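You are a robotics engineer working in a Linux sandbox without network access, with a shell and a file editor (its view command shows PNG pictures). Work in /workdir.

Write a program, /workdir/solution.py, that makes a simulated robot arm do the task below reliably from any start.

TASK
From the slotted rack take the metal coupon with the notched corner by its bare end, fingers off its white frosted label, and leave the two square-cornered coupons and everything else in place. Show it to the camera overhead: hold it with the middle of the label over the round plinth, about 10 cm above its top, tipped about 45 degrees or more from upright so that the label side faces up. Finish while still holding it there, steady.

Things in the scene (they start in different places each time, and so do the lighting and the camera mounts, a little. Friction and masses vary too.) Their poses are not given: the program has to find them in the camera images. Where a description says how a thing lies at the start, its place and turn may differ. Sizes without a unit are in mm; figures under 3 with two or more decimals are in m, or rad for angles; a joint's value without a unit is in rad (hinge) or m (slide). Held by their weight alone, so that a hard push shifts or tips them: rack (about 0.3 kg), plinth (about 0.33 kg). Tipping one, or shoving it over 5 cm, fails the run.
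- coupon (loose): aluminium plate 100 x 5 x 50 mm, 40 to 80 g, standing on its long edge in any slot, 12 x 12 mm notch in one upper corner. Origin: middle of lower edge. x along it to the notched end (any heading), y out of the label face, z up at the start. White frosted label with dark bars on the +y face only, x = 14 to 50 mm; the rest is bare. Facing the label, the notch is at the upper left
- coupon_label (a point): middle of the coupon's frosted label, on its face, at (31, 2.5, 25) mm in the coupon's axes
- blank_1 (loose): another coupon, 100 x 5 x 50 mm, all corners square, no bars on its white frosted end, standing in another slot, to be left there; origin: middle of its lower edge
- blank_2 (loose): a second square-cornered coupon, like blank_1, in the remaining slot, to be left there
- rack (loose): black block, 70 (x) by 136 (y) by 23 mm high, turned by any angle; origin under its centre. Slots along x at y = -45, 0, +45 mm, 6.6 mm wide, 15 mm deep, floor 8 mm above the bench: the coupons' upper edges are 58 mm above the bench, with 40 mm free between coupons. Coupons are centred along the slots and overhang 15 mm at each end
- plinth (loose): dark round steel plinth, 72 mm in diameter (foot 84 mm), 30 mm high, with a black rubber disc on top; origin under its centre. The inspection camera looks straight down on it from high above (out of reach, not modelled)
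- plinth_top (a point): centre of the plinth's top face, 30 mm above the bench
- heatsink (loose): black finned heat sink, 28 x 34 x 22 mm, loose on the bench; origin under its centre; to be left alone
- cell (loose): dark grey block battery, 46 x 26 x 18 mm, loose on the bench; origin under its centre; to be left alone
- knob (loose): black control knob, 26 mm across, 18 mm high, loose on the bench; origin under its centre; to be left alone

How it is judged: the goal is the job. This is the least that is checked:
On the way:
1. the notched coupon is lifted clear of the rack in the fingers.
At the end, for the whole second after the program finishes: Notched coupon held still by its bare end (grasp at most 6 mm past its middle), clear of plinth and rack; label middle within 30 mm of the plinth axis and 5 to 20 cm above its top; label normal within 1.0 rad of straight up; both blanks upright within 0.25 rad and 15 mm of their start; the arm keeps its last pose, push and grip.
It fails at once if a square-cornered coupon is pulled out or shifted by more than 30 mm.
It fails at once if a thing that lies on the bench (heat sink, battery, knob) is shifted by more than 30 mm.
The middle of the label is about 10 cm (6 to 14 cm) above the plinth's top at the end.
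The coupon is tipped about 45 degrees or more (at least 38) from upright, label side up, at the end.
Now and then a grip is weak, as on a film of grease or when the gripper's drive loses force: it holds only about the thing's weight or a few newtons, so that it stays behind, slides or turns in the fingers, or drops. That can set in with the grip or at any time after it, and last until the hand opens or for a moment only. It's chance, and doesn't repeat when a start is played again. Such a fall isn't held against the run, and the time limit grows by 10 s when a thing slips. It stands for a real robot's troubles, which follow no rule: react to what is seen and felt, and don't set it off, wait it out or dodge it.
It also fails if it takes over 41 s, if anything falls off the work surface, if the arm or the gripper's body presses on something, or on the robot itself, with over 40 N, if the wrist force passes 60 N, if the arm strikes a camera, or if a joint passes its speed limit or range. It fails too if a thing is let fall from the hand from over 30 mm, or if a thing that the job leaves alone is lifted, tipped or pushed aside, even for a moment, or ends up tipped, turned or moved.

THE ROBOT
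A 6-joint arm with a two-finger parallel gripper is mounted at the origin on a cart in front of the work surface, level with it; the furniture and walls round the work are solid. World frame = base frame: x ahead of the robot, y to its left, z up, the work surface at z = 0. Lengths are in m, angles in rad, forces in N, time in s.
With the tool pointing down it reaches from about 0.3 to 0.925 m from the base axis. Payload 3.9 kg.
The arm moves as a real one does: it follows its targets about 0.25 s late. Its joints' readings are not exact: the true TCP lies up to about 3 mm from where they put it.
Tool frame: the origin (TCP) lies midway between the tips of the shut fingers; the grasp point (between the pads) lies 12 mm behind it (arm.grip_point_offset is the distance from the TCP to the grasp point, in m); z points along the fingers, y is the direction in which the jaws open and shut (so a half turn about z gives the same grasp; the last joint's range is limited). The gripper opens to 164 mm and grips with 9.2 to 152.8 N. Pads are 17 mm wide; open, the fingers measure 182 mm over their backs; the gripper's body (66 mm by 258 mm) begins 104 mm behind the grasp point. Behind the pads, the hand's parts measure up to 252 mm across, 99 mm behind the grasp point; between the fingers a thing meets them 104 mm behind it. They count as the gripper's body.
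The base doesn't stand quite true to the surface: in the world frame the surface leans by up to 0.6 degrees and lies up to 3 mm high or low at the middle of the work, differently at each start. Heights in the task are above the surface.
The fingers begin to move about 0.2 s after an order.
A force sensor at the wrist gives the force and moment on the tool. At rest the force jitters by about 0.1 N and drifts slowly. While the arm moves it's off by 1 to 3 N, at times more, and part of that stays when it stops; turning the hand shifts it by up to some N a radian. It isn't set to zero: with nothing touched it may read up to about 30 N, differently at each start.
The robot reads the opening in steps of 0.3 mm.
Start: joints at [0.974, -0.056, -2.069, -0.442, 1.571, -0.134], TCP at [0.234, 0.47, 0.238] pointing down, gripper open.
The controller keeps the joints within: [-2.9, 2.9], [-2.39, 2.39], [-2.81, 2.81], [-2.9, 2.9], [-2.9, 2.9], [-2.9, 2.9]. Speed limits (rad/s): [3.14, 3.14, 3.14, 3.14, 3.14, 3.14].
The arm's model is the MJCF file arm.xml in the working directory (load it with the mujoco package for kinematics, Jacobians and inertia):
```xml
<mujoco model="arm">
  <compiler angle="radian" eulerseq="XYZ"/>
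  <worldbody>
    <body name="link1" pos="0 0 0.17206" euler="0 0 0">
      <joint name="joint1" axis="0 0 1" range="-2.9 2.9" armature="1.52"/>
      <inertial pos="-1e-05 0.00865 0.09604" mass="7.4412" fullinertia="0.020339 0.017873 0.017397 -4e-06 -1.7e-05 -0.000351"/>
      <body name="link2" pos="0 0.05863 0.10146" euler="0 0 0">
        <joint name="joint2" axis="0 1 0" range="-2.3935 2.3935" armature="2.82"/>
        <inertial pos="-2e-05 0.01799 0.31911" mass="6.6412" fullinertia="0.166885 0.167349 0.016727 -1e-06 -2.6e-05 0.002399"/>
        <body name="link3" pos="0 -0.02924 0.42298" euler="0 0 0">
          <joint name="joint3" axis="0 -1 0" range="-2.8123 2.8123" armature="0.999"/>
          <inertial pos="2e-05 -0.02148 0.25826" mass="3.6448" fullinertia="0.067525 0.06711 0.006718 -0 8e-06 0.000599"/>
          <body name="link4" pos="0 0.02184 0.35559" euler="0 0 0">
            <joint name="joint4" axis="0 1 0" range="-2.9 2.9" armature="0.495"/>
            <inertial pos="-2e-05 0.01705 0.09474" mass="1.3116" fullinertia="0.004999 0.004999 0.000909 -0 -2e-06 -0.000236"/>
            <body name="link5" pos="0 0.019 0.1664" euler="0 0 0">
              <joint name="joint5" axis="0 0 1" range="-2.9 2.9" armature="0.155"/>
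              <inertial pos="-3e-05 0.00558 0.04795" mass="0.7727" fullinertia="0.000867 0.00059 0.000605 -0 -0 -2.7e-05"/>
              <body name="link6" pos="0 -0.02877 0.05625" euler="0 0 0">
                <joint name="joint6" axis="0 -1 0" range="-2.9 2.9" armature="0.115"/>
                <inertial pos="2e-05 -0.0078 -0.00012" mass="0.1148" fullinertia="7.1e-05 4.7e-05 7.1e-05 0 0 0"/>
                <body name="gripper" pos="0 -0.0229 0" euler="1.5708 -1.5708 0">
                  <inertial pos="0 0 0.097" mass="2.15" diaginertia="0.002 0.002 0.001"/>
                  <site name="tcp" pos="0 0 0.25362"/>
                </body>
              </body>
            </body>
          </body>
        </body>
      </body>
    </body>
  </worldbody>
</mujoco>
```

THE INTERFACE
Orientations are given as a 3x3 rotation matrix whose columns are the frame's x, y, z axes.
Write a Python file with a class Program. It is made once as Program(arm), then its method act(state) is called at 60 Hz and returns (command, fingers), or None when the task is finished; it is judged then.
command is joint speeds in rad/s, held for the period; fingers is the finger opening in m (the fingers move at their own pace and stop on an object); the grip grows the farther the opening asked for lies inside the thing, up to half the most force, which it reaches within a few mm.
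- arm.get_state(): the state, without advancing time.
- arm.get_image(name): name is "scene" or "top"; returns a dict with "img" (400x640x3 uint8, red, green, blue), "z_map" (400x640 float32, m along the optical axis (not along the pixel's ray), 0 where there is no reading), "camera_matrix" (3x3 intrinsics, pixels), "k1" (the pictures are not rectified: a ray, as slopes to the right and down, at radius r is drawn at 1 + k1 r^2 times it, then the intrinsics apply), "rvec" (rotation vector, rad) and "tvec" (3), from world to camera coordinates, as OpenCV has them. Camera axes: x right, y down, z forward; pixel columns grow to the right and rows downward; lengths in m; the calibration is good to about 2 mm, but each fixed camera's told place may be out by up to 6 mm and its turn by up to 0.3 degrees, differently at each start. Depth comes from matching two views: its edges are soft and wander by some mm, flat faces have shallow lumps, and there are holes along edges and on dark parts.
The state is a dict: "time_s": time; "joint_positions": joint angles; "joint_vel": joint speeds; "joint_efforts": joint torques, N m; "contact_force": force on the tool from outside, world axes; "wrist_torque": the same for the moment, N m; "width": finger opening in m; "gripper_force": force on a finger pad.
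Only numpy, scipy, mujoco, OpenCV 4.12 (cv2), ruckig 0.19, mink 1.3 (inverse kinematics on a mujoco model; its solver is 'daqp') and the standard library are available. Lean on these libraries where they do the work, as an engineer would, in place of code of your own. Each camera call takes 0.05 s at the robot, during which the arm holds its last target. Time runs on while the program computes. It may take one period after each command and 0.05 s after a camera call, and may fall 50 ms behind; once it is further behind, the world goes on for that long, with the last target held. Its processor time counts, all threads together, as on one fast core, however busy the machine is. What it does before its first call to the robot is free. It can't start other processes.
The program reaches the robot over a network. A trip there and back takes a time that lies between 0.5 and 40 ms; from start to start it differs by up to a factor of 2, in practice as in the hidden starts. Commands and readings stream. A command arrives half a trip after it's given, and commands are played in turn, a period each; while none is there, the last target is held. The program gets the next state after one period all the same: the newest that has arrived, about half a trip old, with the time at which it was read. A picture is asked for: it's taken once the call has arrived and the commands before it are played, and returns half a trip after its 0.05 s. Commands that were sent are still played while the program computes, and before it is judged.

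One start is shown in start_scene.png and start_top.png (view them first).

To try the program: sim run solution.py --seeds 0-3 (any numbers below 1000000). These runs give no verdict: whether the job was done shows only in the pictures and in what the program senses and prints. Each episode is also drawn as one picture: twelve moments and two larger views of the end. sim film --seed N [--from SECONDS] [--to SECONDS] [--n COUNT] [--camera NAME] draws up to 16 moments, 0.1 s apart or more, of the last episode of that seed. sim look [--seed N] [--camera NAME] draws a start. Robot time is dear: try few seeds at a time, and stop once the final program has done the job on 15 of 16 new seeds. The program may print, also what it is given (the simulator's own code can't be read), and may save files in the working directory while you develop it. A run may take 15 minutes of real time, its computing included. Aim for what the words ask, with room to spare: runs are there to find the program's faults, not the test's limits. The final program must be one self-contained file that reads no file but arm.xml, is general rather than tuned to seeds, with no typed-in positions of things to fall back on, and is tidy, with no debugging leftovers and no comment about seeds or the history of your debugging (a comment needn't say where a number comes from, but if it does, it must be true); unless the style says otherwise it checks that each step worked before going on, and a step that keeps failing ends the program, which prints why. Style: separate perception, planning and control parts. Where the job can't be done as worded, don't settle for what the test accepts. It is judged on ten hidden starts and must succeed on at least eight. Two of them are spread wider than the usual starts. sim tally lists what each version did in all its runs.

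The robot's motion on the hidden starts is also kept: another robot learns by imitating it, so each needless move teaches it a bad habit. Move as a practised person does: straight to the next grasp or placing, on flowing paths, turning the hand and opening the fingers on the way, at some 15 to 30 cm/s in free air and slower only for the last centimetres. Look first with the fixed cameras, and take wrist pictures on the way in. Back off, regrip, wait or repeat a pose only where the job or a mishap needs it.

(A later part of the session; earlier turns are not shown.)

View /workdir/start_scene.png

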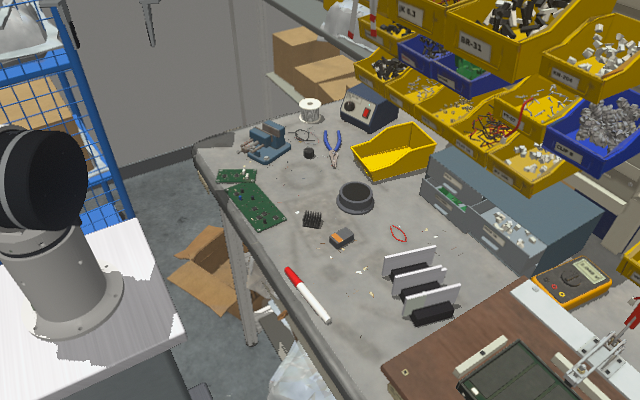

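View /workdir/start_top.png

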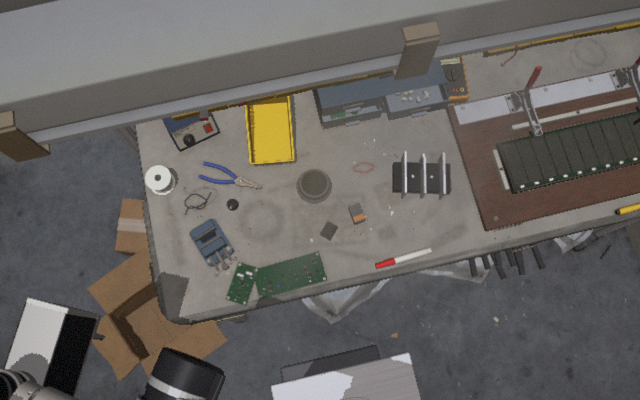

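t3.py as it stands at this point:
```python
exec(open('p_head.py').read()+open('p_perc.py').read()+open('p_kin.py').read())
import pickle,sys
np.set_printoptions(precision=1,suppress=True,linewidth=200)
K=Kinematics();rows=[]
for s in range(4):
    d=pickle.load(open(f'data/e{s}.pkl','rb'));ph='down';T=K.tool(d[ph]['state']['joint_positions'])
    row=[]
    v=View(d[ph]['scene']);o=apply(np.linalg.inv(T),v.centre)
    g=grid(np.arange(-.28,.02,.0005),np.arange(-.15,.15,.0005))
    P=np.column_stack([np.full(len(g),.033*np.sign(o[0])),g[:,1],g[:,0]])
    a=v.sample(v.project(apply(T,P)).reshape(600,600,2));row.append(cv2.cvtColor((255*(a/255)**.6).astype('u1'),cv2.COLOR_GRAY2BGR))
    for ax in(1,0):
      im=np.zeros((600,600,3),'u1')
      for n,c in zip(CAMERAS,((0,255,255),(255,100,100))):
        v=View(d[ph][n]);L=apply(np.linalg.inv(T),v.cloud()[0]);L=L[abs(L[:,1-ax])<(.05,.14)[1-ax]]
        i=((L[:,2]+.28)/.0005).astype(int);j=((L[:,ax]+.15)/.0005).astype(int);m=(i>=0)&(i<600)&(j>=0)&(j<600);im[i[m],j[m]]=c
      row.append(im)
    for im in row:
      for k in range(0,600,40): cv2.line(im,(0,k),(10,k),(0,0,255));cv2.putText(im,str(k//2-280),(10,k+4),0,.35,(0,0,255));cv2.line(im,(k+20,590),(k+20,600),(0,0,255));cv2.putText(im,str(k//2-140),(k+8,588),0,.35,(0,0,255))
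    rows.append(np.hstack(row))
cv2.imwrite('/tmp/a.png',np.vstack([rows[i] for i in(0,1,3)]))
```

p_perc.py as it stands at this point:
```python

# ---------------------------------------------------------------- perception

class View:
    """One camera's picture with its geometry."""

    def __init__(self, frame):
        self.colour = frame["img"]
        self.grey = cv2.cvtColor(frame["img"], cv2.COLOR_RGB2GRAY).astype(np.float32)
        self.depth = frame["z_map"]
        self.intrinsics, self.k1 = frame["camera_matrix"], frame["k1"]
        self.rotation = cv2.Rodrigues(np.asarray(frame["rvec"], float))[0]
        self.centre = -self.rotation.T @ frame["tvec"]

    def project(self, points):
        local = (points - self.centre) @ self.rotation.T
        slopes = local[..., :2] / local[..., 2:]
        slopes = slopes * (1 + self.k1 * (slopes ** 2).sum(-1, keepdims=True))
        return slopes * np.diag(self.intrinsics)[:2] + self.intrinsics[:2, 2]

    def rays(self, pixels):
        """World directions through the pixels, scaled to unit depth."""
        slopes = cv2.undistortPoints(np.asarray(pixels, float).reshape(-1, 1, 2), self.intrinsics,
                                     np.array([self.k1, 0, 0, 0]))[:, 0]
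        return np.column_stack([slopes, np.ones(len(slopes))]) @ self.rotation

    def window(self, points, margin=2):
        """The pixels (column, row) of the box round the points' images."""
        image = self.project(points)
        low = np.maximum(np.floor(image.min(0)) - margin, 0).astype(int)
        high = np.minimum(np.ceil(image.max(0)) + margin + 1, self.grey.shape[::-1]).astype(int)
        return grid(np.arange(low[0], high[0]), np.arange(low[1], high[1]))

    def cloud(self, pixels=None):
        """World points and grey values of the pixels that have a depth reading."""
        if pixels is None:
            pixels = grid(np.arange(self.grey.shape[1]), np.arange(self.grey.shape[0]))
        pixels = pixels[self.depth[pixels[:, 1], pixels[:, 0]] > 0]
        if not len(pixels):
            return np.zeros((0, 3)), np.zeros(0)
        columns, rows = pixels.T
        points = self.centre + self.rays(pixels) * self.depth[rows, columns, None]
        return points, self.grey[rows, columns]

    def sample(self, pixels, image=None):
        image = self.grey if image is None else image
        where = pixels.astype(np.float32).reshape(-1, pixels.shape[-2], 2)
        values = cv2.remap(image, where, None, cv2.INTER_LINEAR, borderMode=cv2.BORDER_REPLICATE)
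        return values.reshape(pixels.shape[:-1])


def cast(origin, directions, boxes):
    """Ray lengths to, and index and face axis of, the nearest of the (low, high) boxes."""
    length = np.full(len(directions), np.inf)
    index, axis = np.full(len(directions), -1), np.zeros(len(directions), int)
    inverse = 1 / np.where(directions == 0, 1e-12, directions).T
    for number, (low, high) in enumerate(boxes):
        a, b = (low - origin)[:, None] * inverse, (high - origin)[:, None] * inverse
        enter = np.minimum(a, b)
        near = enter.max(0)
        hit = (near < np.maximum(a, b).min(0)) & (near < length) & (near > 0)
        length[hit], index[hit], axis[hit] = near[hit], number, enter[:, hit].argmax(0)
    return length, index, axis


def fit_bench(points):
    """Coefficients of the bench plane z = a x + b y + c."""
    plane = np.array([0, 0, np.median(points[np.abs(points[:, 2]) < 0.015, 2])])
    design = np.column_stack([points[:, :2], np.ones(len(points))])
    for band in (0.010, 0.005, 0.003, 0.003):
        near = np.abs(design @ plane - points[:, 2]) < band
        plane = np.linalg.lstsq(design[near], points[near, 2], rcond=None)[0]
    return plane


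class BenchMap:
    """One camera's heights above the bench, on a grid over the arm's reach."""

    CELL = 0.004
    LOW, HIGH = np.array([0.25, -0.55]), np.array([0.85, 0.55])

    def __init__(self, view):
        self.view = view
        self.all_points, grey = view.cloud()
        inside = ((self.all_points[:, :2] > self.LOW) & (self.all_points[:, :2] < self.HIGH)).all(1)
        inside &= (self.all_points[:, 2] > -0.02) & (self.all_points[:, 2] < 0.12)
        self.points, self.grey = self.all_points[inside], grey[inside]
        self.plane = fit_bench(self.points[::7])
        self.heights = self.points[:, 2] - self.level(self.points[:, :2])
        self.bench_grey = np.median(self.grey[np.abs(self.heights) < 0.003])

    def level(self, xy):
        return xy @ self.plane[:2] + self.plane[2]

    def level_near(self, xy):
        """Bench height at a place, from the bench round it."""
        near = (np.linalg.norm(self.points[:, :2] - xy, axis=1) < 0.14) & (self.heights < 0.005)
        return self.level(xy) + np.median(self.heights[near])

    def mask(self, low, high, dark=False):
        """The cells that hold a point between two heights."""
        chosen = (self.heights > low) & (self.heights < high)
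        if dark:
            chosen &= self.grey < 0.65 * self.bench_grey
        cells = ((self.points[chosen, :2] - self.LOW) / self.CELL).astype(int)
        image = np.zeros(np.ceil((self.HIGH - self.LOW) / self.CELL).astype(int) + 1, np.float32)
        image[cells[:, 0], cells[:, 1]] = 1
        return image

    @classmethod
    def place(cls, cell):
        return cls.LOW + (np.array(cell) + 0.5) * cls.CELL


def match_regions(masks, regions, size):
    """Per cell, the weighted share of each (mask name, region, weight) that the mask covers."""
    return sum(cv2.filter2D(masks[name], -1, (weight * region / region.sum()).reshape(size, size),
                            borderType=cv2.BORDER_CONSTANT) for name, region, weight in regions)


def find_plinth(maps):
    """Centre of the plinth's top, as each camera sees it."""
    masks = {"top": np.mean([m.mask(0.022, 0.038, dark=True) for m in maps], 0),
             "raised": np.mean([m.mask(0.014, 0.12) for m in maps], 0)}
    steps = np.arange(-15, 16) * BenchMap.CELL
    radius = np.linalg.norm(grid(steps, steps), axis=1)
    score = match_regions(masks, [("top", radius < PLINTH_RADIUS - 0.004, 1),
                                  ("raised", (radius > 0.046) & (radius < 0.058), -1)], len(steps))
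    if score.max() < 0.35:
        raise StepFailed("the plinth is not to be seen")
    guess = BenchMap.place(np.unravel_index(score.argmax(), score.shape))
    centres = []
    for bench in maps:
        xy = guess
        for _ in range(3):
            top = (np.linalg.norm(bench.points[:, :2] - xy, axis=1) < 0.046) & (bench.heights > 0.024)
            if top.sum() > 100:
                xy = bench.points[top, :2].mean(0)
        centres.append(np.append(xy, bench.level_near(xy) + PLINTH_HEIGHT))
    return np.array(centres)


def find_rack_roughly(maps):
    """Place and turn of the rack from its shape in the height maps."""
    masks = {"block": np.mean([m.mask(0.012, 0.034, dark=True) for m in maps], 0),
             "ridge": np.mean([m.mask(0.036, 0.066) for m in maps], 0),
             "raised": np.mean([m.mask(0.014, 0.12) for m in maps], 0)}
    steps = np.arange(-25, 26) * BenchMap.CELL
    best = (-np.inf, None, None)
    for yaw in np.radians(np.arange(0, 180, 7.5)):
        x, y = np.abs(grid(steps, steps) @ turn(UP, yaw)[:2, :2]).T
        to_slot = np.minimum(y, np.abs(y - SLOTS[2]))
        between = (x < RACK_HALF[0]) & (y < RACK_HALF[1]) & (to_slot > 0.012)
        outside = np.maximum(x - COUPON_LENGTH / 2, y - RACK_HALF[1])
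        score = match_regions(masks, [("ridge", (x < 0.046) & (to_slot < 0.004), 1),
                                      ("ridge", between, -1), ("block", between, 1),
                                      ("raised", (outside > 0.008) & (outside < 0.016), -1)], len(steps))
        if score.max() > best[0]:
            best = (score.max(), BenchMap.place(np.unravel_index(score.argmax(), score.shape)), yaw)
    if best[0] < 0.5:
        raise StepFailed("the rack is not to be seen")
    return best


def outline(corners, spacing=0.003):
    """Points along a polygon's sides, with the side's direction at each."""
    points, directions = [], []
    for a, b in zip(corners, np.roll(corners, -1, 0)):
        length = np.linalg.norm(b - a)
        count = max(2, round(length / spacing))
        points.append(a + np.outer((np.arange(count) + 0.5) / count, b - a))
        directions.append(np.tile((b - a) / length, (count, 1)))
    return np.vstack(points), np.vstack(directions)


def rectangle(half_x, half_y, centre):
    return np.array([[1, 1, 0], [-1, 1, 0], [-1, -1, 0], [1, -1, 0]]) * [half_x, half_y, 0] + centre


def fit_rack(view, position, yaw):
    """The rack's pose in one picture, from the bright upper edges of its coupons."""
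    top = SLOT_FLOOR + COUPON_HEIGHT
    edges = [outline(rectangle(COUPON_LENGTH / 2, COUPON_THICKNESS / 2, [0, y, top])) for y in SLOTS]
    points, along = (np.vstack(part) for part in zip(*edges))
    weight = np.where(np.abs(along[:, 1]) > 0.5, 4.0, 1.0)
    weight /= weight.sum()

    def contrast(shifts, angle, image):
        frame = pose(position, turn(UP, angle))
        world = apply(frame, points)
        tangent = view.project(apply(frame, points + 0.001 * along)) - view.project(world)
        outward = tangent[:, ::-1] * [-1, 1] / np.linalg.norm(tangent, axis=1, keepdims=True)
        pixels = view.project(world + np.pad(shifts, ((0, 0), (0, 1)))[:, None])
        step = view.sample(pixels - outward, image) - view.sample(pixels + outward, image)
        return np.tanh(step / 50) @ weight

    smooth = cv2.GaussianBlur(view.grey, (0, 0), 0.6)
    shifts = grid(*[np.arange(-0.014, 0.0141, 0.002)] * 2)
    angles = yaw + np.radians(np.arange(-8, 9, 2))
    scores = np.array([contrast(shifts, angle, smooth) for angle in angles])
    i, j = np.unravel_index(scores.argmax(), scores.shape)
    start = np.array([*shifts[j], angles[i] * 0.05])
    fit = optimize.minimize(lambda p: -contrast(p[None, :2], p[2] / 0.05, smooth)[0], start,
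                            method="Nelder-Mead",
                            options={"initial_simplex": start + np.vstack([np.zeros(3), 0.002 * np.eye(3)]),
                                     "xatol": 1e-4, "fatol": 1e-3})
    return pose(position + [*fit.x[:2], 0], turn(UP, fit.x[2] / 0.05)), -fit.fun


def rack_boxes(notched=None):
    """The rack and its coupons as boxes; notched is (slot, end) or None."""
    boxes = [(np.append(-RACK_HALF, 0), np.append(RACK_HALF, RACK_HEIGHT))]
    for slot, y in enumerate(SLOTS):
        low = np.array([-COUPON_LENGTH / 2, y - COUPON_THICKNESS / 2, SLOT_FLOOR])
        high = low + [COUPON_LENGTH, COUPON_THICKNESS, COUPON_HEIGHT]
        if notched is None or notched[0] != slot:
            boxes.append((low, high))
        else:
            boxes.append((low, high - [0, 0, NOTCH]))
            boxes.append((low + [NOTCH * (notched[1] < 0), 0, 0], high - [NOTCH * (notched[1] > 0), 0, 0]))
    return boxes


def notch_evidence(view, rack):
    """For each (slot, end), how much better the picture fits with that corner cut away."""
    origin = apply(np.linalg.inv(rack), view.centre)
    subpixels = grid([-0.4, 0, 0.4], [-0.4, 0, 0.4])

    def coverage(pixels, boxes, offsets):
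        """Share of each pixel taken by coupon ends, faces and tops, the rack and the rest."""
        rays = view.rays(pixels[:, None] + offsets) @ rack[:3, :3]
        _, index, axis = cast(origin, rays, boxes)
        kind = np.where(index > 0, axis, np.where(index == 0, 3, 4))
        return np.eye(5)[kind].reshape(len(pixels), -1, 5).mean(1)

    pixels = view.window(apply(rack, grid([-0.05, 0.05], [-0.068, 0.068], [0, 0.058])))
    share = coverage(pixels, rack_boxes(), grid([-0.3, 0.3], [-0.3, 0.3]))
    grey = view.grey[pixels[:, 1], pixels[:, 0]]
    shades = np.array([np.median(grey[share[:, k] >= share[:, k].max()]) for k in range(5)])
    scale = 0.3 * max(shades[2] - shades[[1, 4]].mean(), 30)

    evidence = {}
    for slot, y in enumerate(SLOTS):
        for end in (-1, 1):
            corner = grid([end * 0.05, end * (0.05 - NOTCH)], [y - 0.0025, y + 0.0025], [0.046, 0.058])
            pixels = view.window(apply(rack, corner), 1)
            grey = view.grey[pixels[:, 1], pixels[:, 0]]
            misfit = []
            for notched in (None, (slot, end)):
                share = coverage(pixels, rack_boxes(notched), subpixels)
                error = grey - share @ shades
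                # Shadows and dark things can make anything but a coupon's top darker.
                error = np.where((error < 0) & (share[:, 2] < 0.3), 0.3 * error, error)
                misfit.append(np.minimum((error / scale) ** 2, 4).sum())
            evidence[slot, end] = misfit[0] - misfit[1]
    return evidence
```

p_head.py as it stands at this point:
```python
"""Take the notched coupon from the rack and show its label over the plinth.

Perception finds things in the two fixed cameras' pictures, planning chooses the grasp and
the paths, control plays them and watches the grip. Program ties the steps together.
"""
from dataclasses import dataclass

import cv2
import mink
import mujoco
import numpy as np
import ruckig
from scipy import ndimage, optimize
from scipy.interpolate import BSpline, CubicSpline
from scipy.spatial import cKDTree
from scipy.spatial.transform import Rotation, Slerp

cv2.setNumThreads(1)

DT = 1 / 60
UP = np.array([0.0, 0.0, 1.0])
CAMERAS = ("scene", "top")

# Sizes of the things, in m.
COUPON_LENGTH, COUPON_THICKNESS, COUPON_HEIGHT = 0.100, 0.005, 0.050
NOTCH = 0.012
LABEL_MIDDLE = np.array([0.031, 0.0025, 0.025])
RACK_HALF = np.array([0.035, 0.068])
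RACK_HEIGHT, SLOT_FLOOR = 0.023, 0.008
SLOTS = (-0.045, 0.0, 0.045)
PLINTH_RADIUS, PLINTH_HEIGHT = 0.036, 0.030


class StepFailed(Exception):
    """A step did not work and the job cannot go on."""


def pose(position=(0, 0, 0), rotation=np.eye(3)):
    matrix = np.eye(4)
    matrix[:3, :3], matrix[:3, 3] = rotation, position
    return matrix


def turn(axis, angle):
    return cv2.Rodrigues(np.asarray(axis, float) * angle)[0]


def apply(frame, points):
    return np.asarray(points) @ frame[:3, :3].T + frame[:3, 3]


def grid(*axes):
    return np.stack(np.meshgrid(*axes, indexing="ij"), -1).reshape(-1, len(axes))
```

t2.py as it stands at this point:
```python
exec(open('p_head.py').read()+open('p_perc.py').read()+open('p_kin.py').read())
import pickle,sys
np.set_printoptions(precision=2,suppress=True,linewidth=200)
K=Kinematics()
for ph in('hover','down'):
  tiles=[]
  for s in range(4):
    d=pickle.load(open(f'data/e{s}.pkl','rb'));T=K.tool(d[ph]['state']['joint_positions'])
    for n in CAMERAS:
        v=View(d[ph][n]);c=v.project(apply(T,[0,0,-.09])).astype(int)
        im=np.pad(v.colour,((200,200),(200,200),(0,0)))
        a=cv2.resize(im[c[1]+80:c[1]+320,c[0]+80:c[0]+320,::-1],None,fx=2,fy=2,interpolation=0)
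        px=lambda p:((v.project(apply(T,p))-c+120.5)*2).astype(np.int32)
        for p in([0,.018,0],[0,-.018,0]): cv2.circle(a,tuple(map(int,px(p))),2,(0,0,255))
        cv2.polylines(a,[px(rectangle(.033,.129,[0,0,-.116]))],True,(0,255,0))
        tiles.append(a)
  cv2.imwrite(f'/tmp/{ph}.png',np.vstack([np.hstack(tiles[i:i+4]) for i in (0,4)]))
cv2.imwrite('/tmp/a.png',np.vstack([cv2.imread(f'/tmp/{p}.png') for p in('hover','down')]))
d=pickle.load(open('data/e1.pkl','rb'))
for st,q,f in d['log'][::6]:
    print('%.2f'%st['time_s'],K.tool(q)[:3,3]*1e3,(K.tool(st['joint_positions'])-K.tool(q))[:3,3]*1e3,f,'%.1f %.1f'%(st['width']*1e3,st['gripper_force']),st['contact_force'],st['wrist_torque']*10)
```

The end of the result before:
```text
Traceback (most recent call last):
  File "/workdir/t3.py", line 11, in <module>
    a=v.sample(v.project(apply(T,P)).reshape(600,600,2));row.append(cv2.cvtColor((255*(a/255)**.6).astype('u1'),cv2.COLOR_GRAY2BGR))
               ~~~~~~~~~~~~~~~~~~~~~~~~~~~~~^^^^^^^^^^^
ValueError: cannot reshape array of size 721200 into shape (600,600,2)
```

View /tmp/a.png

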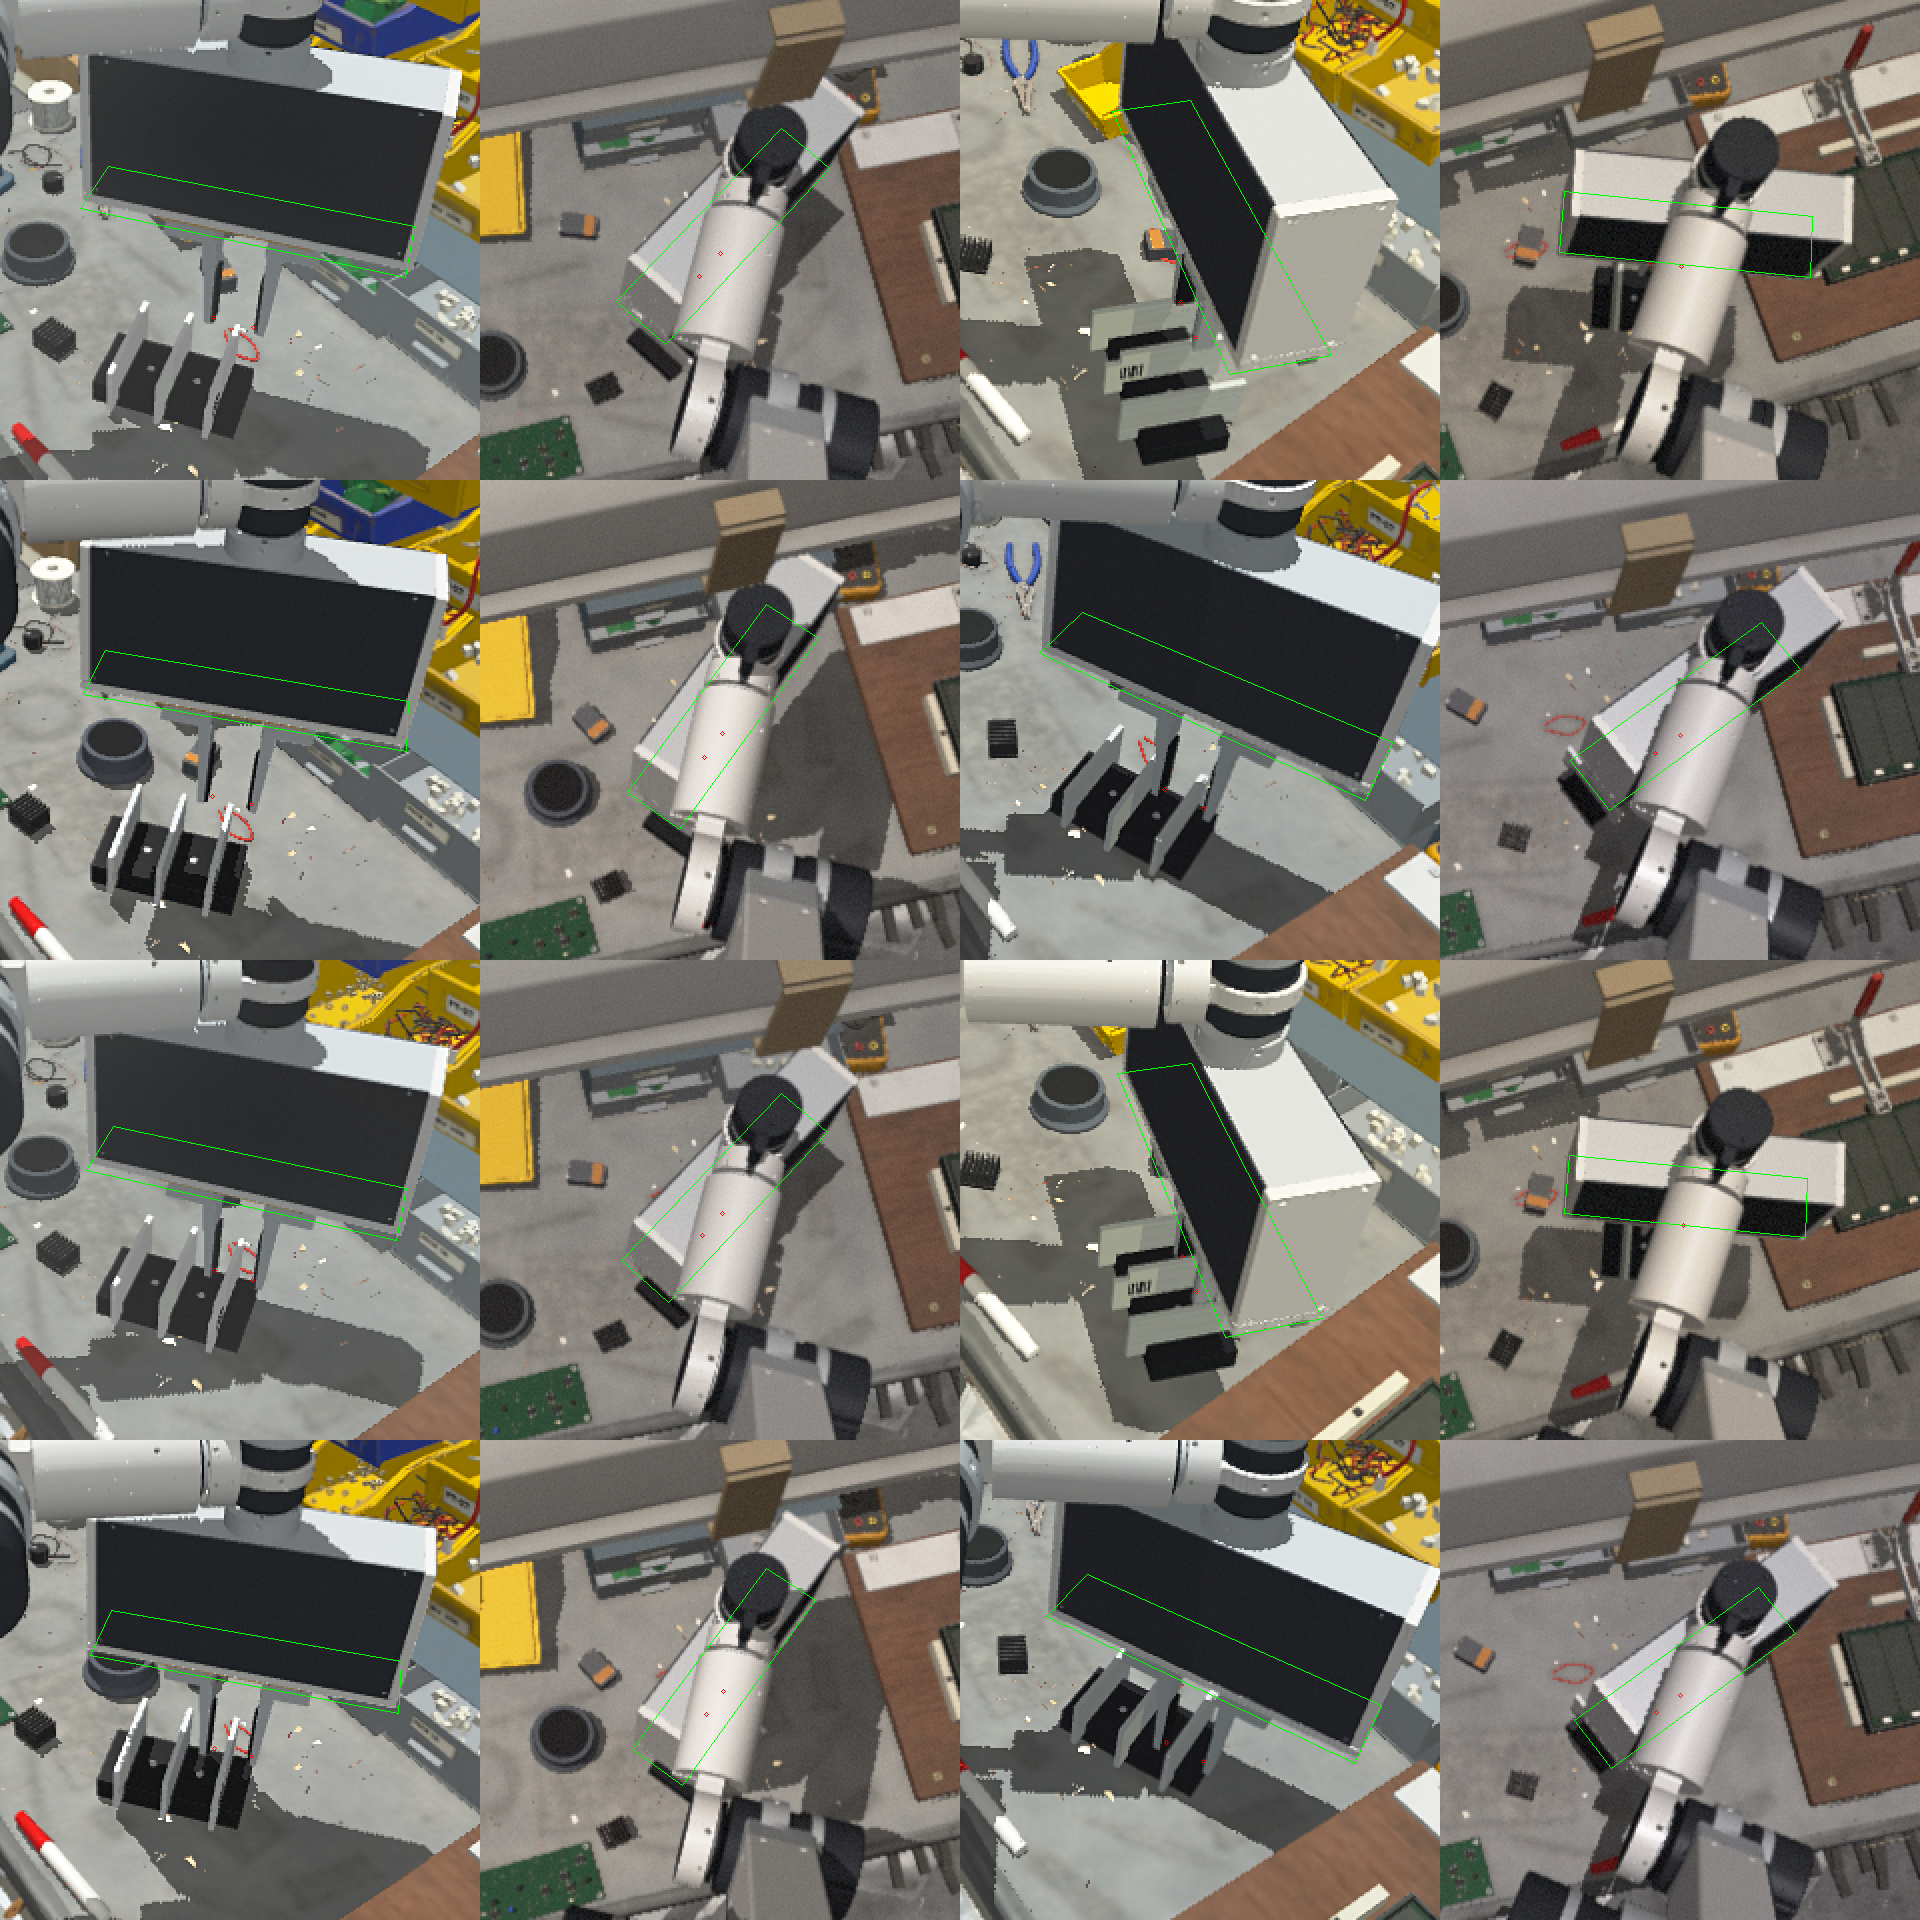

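```bash
cd /workdir; sed -i 's/g=grid(np.arange(-.28,.02,.0005),np.arange(-.15,.15,.0005))/g=grid(np.arange(600)*.0005-.28,np.arange(600)*.0005-.15)/' t3.py; python t3.py
```

View /tmp/a.png

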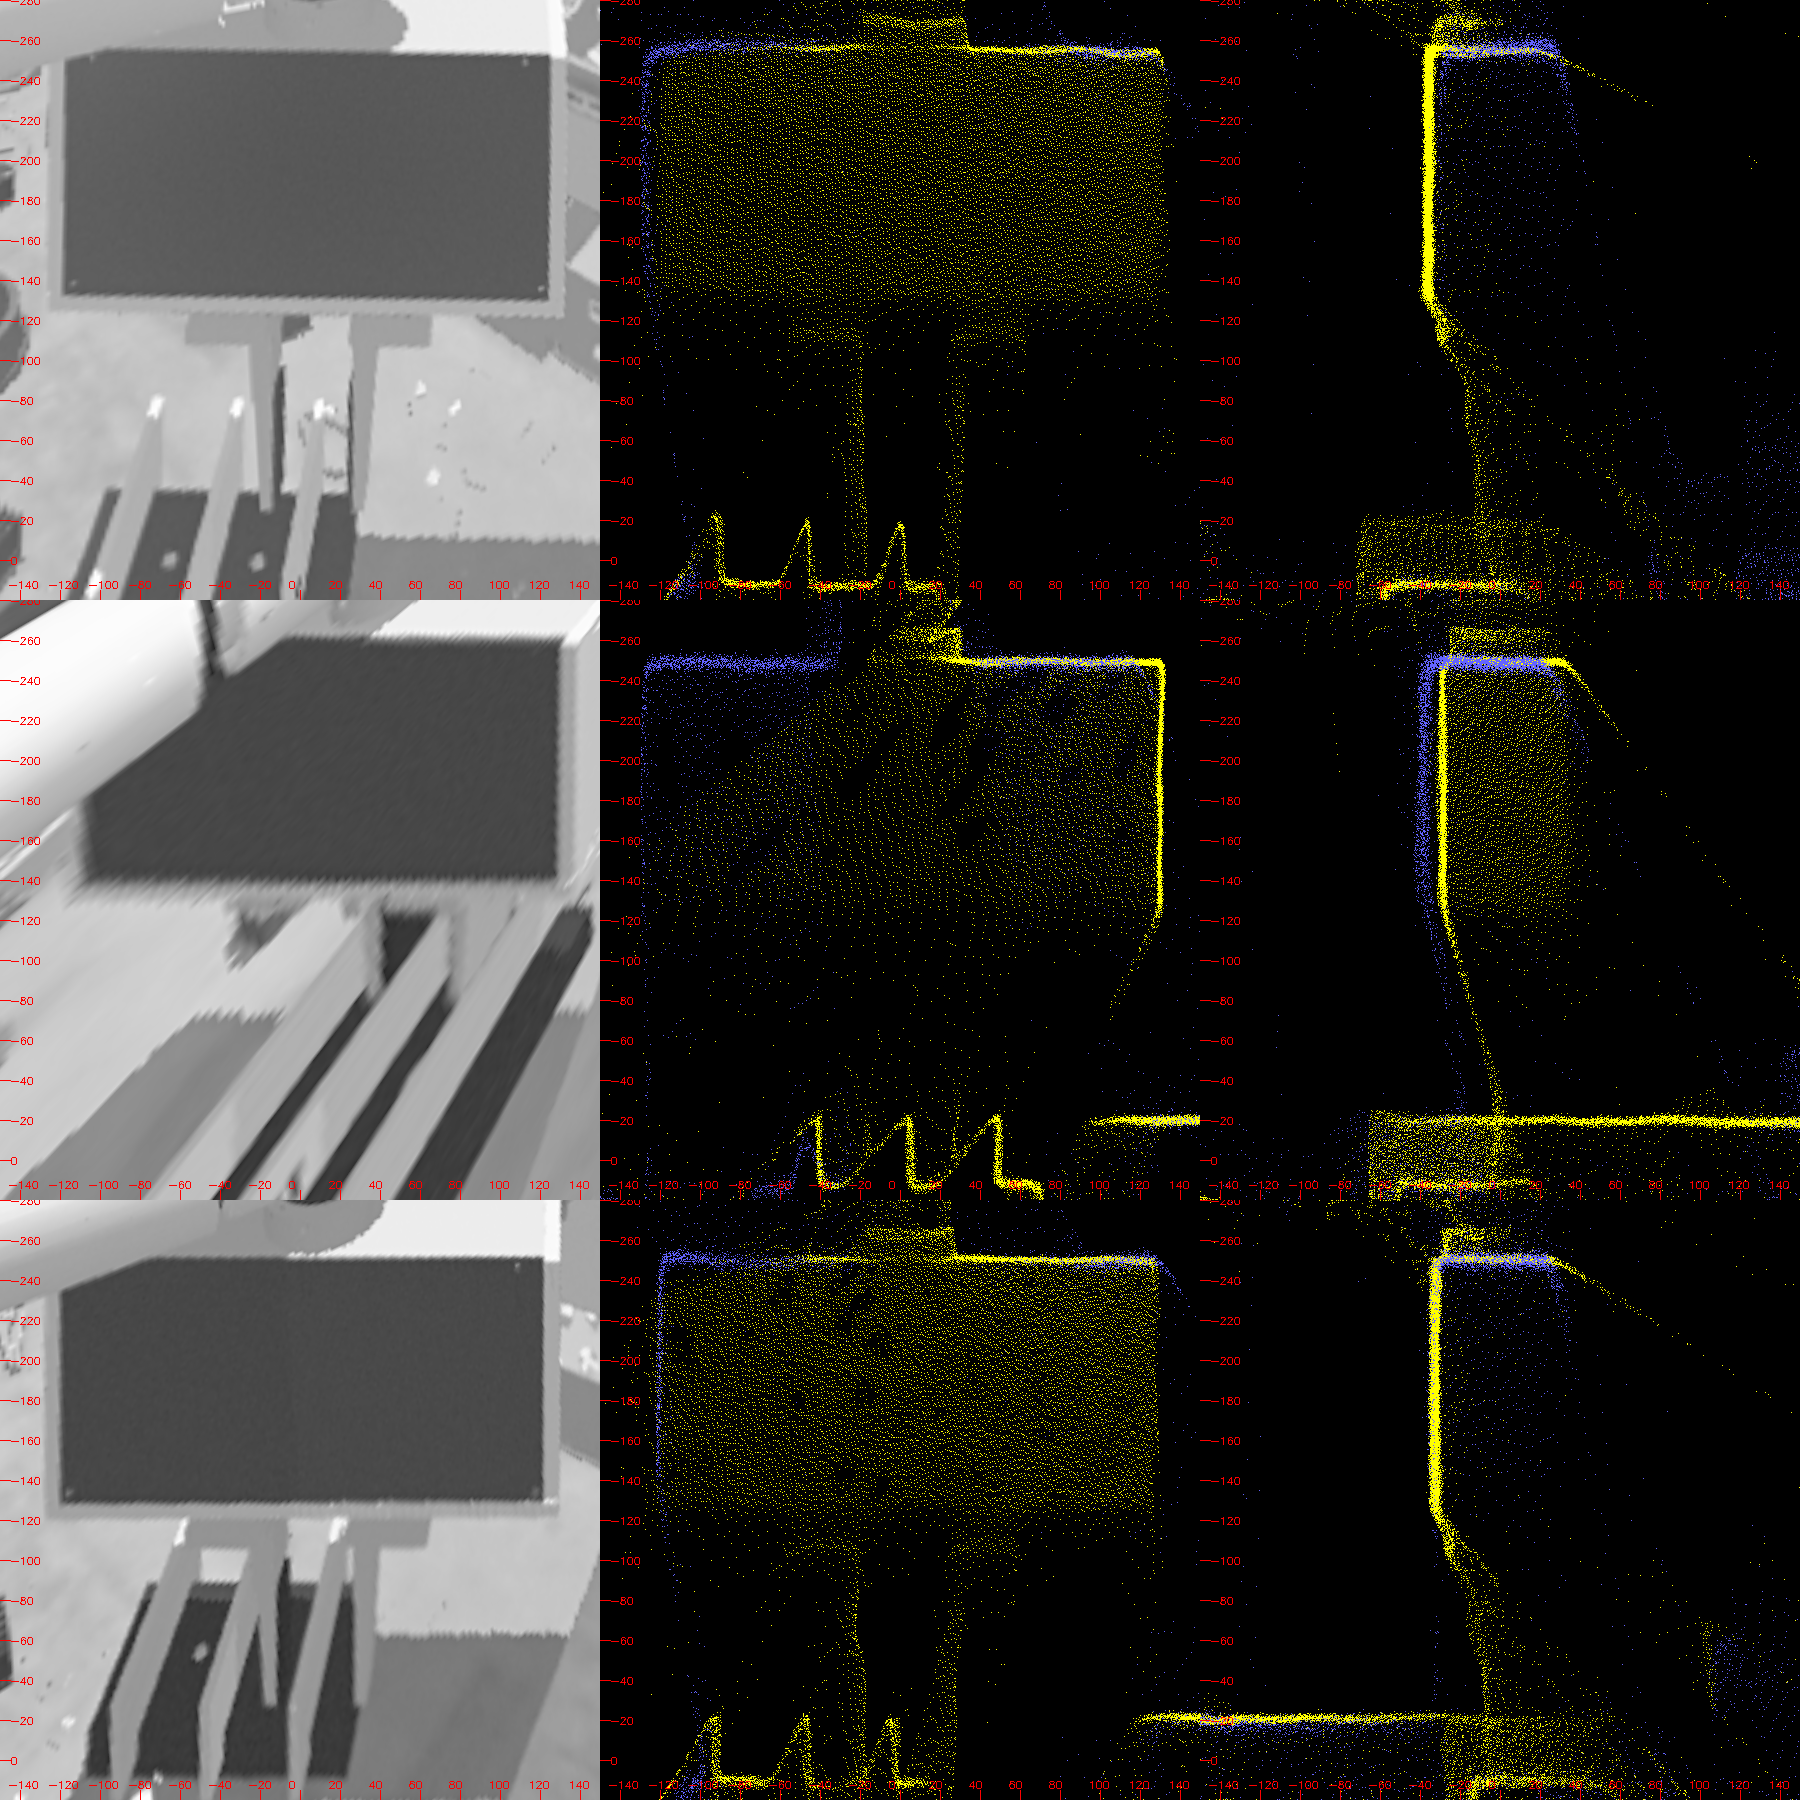

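```bash
cd /workdir; python - <<'E'
s=open('p_perc.py').read()
a=s.index('def outline(');b=s.index('def rack_boxes(')
new='''class Edges:
    """Points along a model's edges, each running with its brighter side on the left."""

    def __init__(self, polygons, spacing):
        points, along = [], []
        for corners in polygons:
            for a, b in zip(corners, np.roll(corners, -1, 0)):
                length = np.linalg.norm(b - a)
                count = max(3, round(length / spacing))
                points.append(a + np.outer((np.arange(count) + 0.5) / count, b - a))
                along.append(np.tile((b - a) / length, (count, 1)))
        self.points, self.along = np.vstack(points), np.vstack(along)

    def keep(self, chosen):
        self.points, self.along = self.points[chosen], self.along[chosen]

    def normals(self, view, frame):
        """In the picture, the unit steps from the edges' bright sides to their dark sides."""
        tangent = (view.project(apply(frame, self.points + 0.001 * self.along))
                   - view.project(apply(frame, self.points)))
        return tangent[:, ::-1] * [-1, 1] / np.linalg.norm(tangent, axis=1, keepdims=True)

    def contrast(self, view, frame, shifts=np.zeros((1, 3))):
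        """How well (up to 1) the picture shows the edges, for each shift of the frame."""
        pixels = view.project(apply(frame, self.points) + shifts[:, None])
        normals = self.normals(view, frame)
        bright, dark = view.sample(pixels - 1.2 * normals), view.sample(pixels + 1.2 * normals)
        return np.tanh(6 * (bright - dark) / (bright + dark + 20)).mean(1)

    def refine(self, view, frame, twists):
        """Move the frame by the twists (shift, turn) until the edges lie on the picture's."""
        def moved(amounts):
            shift, rotation = np.split(amounts @ twists, 2)
            return pose(frame[:3, 3] + shift, cv2.Rodrigues(rotation)[0] @ frame[:3, :3])

        for reach in (2.5, 2.0, 1.75):
            steps = np.arange(-reach, reach + 0.1, 0.25)
            pixels, normals = view.project(apply(frame, self.points)), self.normals(view, frame)
            profile = view.sample(pixels[:, None] + steps[:, None] * normals[:, None])
            fall = np.maximum(-np.gradient(profile, 0.25, axis=1), 0) ** 2 + 1e-6
            targets = pixels + normals * (fall @ steps / fall.sum(1))[:, None]
            weight = np.minimum(np.sqrt(fall.max(1)) / 25, 1)

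            def residuals(amounts):
                return weight * ((view.project(apply(moved(amounts), self.points)) - targets) * normals).sum(1)

            frame = moved(optimize.least_squares(residuals, np.zeros(len(twists)), loss="soft_l1",
                                                 f_scale=0.4, x_scale=0.001, max_nfev=5).x)
        return frame


ON_BENCH = np.eye(6)[[0, 1, 5]]


def rectangle(half_x, half_y, centre):
    """Corners of a level rectangle, anticlockwise from above."""
    return np.array([[1, 1, 0], [-1, 1, 0], [-1, -1, 0], [1, -1, 0]]) * [half_x, half_y, 0] + centre


def fit_on_bench(view, edges, position, yaw):
    """The pose, near a rough one, at which the edges of a thing on the bench fit one picture."""
    steps = np.arange(-0.014, 0.0141, 0.002)
    shifts = grid(steps, steps, [0])
    frames = [pose(position, turn(UP, yaw + change)) for change in np.radians(np.arange(-7.5, 8, 2.5))]
    scores = np.array([edges.contrast(view, frame, shifts) for frame in frames])
    i, j = np.unravel_index(scores.argmax(), scores.shape)
    return edges.refine(view, pose(shifts[j]) @ frames[i], ON_BENCH)


def fit_rack(view, position, yaw):
    """The rack's pose in one picture, from its coupons' bright tops and its own black outline."""
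    top = SLOT_FLOOR + COUPON_HEIGHT
    edges = Edges([rectangle(COUPON_LENGTH / 2, COUPON_THICKNESS / 2, [0, y, top]) for y in SLOTS], 0.004)
    rack = fit_on_bench(view, edges, position, yaw)
    shifts = np.outer(np.arange(-0.008, 0.0081, 0.001), rack[:3, 0])
    edges_at_ends = Edges([rectangle(COUPON_LENGTH / 2, COUPON_THICKNESS / 2, [0, y, top]) for y in SLOTS], 0.004)
    edges_at_ends.keep(np.abs(edges_at_ends.along[:, 1]) > 0.5)
    rack = pose(shifts[edges_at_ends.contrast(view, rack, shifts).argmax()]) @ rack
    rack = edges.refine(view, rack, ON_BENCH)
    return rack, edges.contrast(view, rack)[0]


def hand_offset(view, tool):
    """How far from where the joints put it one camera sees the gripper's body, or None."""
    low, high = HAND_BODY
    side = np.sign(apply(np.linalg.inv(tool), view.centre)[0])
    back = rectangle(PANEL[0], high[1], [0, 0, low[2]])[::-1]
    panel = grid([side * PANEL[0]], [-PANEL[1], PANEL[1]], [low[2], PANEL[2]])[[0, 1, 3, 2]]
    edges = Edges([back, panel if side > 0 else panel[::-1]], 0.005)
    world = apply(tool, edges.points)
    depth = view.sample(view.project(world)[None], cv2.medianBlur(view.depth, 5))[0]
    hidden = (depth > 0) & (depth < (world - view.centre) @ view.rotation[2] - 0.025)
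    edges.keep(~hidden & view.contains(world))
    if len(edges.points) < 40:
        return None

    sight = world.mean(0) - view.centre
    sight /= np.linalg.norm(sight)
    across = np.linalg.svd(sight[None])[2][1:]
    steps = np.arange(-0.016, 0.0161, 0.002)
    shifts = grid(steps, steps) @ across
    seen = pose(shifts[edges.contrast(view, tool, shifts).argmax()]) @ tool

    pixels = view.window(apply(tool, grid(*zip(low, high))))[::7]
    rays, depth = view.rays(pixels), view.depth[pixels[:, 1], pixels[:, 0]]
    for _ in range(2):
        local = rays @ seen[:3, :3]
        expected, _, axis = cast(apply(np.linalg.inv(seen), view.centre), local, [HAND_BODY])
        facing = np.abs(local[np.arange(len(axis)), axis]) > 0.4
        beyond = ((depth - expected) * np.linalg.norm(rays, axis=1))[facing]
        beyond = beyond[np.abs(beyond) < 0.02]
        if len(beyond) < 30:
            return None
        seen = edges.refine(view, pose(np.median(beyond) * sight) @ seen, np.pad(across, ((0, 0), (0, 3))))
    return seen[:3, 3] - tool[:3, 3] if edges.contrast(view, seen)[0] > 0.35 else None


'''
s=s[:a]+new+s[b:]
s=s.replace('''    def rays(self''','''    def contains(self, points):
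        pixels = self.project(points)
        return ((pixels > 2) & (pixels < np.array(self.grey.shape[::-1]) - 3)).all(-1)

    def rays(self''')
open('p_perc.py','w').write(s)
h=open('p_head.py').read()
h=h.replace('''

class StepFailed''','''
# The hand in the tool frame: its body as a (low, high) box, and the black panels on the body's
# long sides as x of the face, half length and z of the edge nearest the fingers.
HAND_BODY = (np.array([-0.032, -0.129, -0.2536]), np.array([0.032, 0.129, -0.116]))
PANEL = (0.032, 0.1215, -0.131)


class StepFailed''')
open('p_head.py','w').write(h)
E
cat > t4.py <<'E'
exec(open('p_head.py').read()+open('p_perc.py').read()+open('p_kin.py').read())
import pickle,sys,time
np.set_printoptions(precision=1,suppress=True,linewidth=200)
K=Kinematics()
for s in range(4):
    d=pickle.load(open(f'data/e{s}.pkl','rb'))
    V=[View(d['start'][n]) for n in CAMERAS];M=[BenchMap(v) for v in V];sc,xy,yaw=find_rack_roughly(M)
    F=[fit_rack(m.view,np.append(xy,m.level_near(xy)),yaw)[0] for m in M]
    for ph in('hover','down','closed','lift'):
        T=K.tool(d[ph]['state']['joint_positions']);t=time.process_time()
        o=[hand_offset(View(d[ph][n]),T) for n in CAMERAS];t=time.process_time()-t
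        p=[apply(np.linalg.inv(T),f[:3,3]-x)*1e3 for f,x in zip(F,o)]
        print(s,ph,o[0]*1e3,o[1]*1e3,'rack in tool',p[0],p[1],'diff',p[0]-p[1],'%.3f'%t)
E
OMP_NUM_THREADS=1 python t4.py;OMP_NUM_THREADS=1 python t1.py 0 12
```

```text
0 hover [-0.7 -5.4  2.7] [ 3.2 -2.6  1.9] rack in tool [-18.2 -49.9  88.1] [-18.9 -48.8  88.1] diff [ 0.6 -1.1 -0.1] 0.034
0 down [-0.8 -5.1  2.3] [ 3.  -2.6  1.6] rack in tool [-18.5 -49.7  37.7] [-18.9 -48.8  37.8] diff [ 0.4 -0.9 -0.1] 0.032
0 closed [-0.7 -5.   2.3] [ 2.7 -2.7  2. ] rack in tool [-18.6 -49.5  37.3] [-18.6 -48.5  37.8] diff [ 0.  -1.  -0.5] 0.033
0 lift [-0.6 -5.6  2.8] [ 3.1 -2.7  2.5] rack in tool [-18.3 -50.  102.5] [-18.9 -48.8 103. ] diff [ 0.6 -1.3 -0.5] 0.033
1 hover [ 3.  -2.7 -3.6] [-3.1  3.  -5.7] rack in tool [-19.6   0.4  81.4] [-21.4  -0.4  80.6] diff [1.8 0.8 0.8] 0.036
1 down [ 3.  -2.5 -4.3] [-3.5  3.2 -5.1] rack in tool [-19.6   0.7  30.7] [-21.1  -0.2  31.2] diff [ 1.5  0.8 -0.5] 0.034
1 closed [ 3.1 -2.5 -4.2] [-3.3  3.1 -5.8] rack in tool [-19.6   0.7  30.5] [-21.2  -0.3  30.3] diff [1.6 1.  0.2] 0.035
1 lift [ 3.1 -2.6 -3.2] [-3.1  2.8 -5.4] rack in tool [-19.5   0.6  96.2] [-21.4  -0.4  95.4] diff [1.9 1.1 0.8] 0.033
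2 hover [-2.1  1.3 -2.8] [ 4.4 -1.4  3.1] rack in tool [-19.9 -46.3  86.4] [-20.3 -45.9  85.4] diff [ 0.5 -0.3  0.9] 0.033
2 down [-2.3  1.6 -2.8] [ 3.9 -1.2  3.3] rack in tool [-20.1 -46.1  36.3] [-20.2 -45.5  35.7] diff [ 0.2 -0.5  0.6] 0.031
2 closed [-2.3  1.6 -2.8] [ 4.1 -1.3  3.2] rack in tool [-20. -46.  36.] [-20.3 -45.7  35.3] diff [ 0.2 -0.3  0.8] 0.033
2 lift [-2.2  1.2 -2.7] [ 4.  -1.6  3.5] rack in tool [-19.8 -46.2 100.9] [-20.1 -45.7 100.3] diff [ 0.2 -0.4  0.6] 0.033
3 hover [-0.  -0.2 -2.7] [ 2.6 -7.7 -3.4] rack in tool [ 20.7 -49.3  81.9] [ 20.3 -49.7  83.3] diff [ 0.4  0.4 -1.4] 0.035
3 down [-0.  -0.5 -2.8] [ 2.4 -7.7 -4.4] rack in tool [ 20.6 -49.6  31.8] [ 20.3 -49.7  32.3] diff [ 0.3  0.1 -0.5] 0.035
3 closed [-0.  -0.4 -2.7] [ 2.4 -7.6 -4. ] rack in tool [ 20.7 -49.3  31.5] [ 20.4 -49.5  32.3] diff [ 0.3  0.2 -0.8] 0.035
3 lift [-0.  -0.2 -2.7] [ 2.8 -7.8 -3.4] rack in tool [ 20.6 -49.2  96.3] [ 20.1 -49.8  97.7] diff [ 0.5  0.6 -1.4] 0.035
0 rack [ 499.9 -174.6    5.7] d [ 3.9  1.5 -0.7] dyaw -0.21 sc 1.64 0.87 0.89 pl [489.8  55.9  38.8] [ 6.1  8.7 -2.4] [ 94.  304.1  79.6  44.2]
     [  91.7  -45.2 -123.3  -66.9 -122.3  -70.6] [ 69.6 -63.9 -65.4 -57.2 -56.8 -52.3] [ 161.4 -109.1 -188.6 -124.  -179.1 -122.9]
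1 rack [ 489.9 -286.2   -2.1] d [-7.5  7.  -1.6] dyaw 0.22 sc 1.51 0.79 0.93 pl [559.7 -47.5  28.1] [-4.4 12.8 -2.1] [ 94.3 284.5  64.7  43.1]
     [-127.2 -125.7 -148.6  136.  -172.  -210.9] [-33.1 -57.9 -32.7  48.1 -30.6 -74.6] [-160.3 -183.5 -181.2  184.  -202.7 -285.5]
2 rack [ 498.3 -171.3   -3.1] d [ 6.4 -3.2  6.8] dyaw -0.60 sc 1.48 0.91 0.87 pl [541.9 -13.4  28.9] [6.7 2.5 6.3] [ 77.4 282.4  66.4  40.5]
     [  53.5  -46.9  -96.6  -52.9 -101.9  -55.6] [ 54.6 -60.7 -39.9 -40.1 -49.9 -49.5] [ 108.  -107.6 -136.5  -93.  -151.8 -105.1]
3 rack [ 523.7 -215.8   -5. ] d [ 2.  -7.2 -1.9] dyaw -0.07 sc 1.38 0.88 0.91 pl [510.5  75.2  25.2] [ 1.3 -0.4 -3. ] [ 84.5 285.4  65.5  47.7]
     [-147.7   64.2 -139.6  -67.9 -140.2  -72.2] [-70.2  55.2 -53.8 -57.9 -46.5 -36.7] [-217.9  119.4 -193.4 -125.8 -186.7 -109. ]
4 rack [ 563.1 -242.3    6.9] d [-2.4  2.1 -5.9] dyaw -0.44 sc 1.79 0.85 0.90 pl [545.4  -3.2  36.7] [ 0.7  7.3 -6.2] [ 81.7 290.4  67.3  47.7]
     [-139.5  -71.6  122.5  -70.5 -135.8  -78.2] [-63.1 -42.   73.  -60.  -65.1 -53.7] [-202.6 -113.6  195.5 -130.5 -200.9 -131.9]
5 rack [ 563.5 -213.3    0.4] d [  0.2   0.3 -12.1] dyaw -0.14 sc 1.40 0.84 0.93 pl [521.9  74.7  33.2] [  2.2   6.2 -12.2] [ 79.  291.7 101.4  61.9]
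     [ 150.4 -104.5 -154.8 -119.5 -169.7  -97.4] [ 36.3 -59.1 -34.5 -55.4 -18.2 -46.7] [ 186.7 -163.5 -189.4 -174.9 -187.9 -144.1]
6 rack [ 589.  -175.2    3.3] d [-2.7 -4.3  3.1] dyaw 0.30 sc 1.10 0.90 0.94 pl [482.3 -23.7  34.6] [0.8 0.5 3. ] [104.  288.5  66.   38.7]
     [  92.8 -105.   -87.7 -142.2 -104.6 -155.6] [ 24.3 -42.7 -24.7 -45.  -25.7 -57.5] [ 117.1 -147.7 -112.4 -187.2 -130.2 -213.1]
7 rack [ 539.9 -108.2    0.3] d [ 5.4 -0.5 -1.4] dyaw 0.22 sc 1.51 0.85 0.93 pl [469.7  60.4  32.8] [ 5.8  8.2 -2.1] [ 86.8 342.5 100.   49.3]
     [-102.2  -63.1 -124.1  -47.    90.6  -68.9] [-61.6 -64.1 -58.9 -41.5  38.9 -44.3] [-163.8 -127.2 -182.9  -88.5  129.6 -113.2]
8 rack [ 477.9 -124.5    0.4] d [-5.2 -1.9 -0.7] dyaw -0.07 sc 1.25 0.84 0.93 pl [522.8  16.5  30.3] [-4.1  1.5 -1.3] [101.3 297.8  67.9  40.9]
     [ -99.2  -71.2 -130.9 -100.4 -146.1  111.3] [-30.1 -49.1 -22.2 -45.4 -12.2  23.2] [-129.4 -120.3 -153.1 -145.8 -158.3  134.5]
9 rack [ 540.7 -239.2    2.9] d [10.8 -1.1 -6.2] dyaw 0.13 sc 1.40 0.89 0.92 pl [436.9 -72.5  34. ] [12.3  3.8 -7.3] [ 89.3 288.9  70.   46.3]
     [-129.6  -89.2 -182.5  123.7 -183.8 -111.7] [-47.4 -76.  -42.   64.  -38.5 -62.1] [-177.  -165.3 -224.5  187.7 -222.3 -173.9]
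10 rack [ 565.1 -189.8    3.7] d [-1.7 -1.9 -8.1] dyaw -0.07 sc 1.55 0.84 0.90 pl [524.2   5.9  35.7] [-0.8  5.5 -7.4] [ 85.2 303.7  74.7  40.3]
     [  89.8  -78.3 -146.4  -71.8 -140.7  -81. ] [ 57.1 -57.7 -56.6 -43.7 -65.6 -63.5] [ 146.9 -136.  -203.  -115.5 -206.3 -144.5]
11 rack [ 456.  -141.4   -3.5] d [-2.4  0.6  0.5] dyaw -0.20 sc 1.78 0.91 0.92 pl [564.3  15.8  26.6] [-2.7  8.5 -0.5] [ 88.8 313.6  71.3  49.8]
     [-125.9  -73.9 -127.4  -71.5   50.5  -68.7] [-54.7 -47.9 -59.3 -57.2  30.5 -45.5] [-180.6 -121.8 -186.7 -128.7   80.9 -114.3]
```

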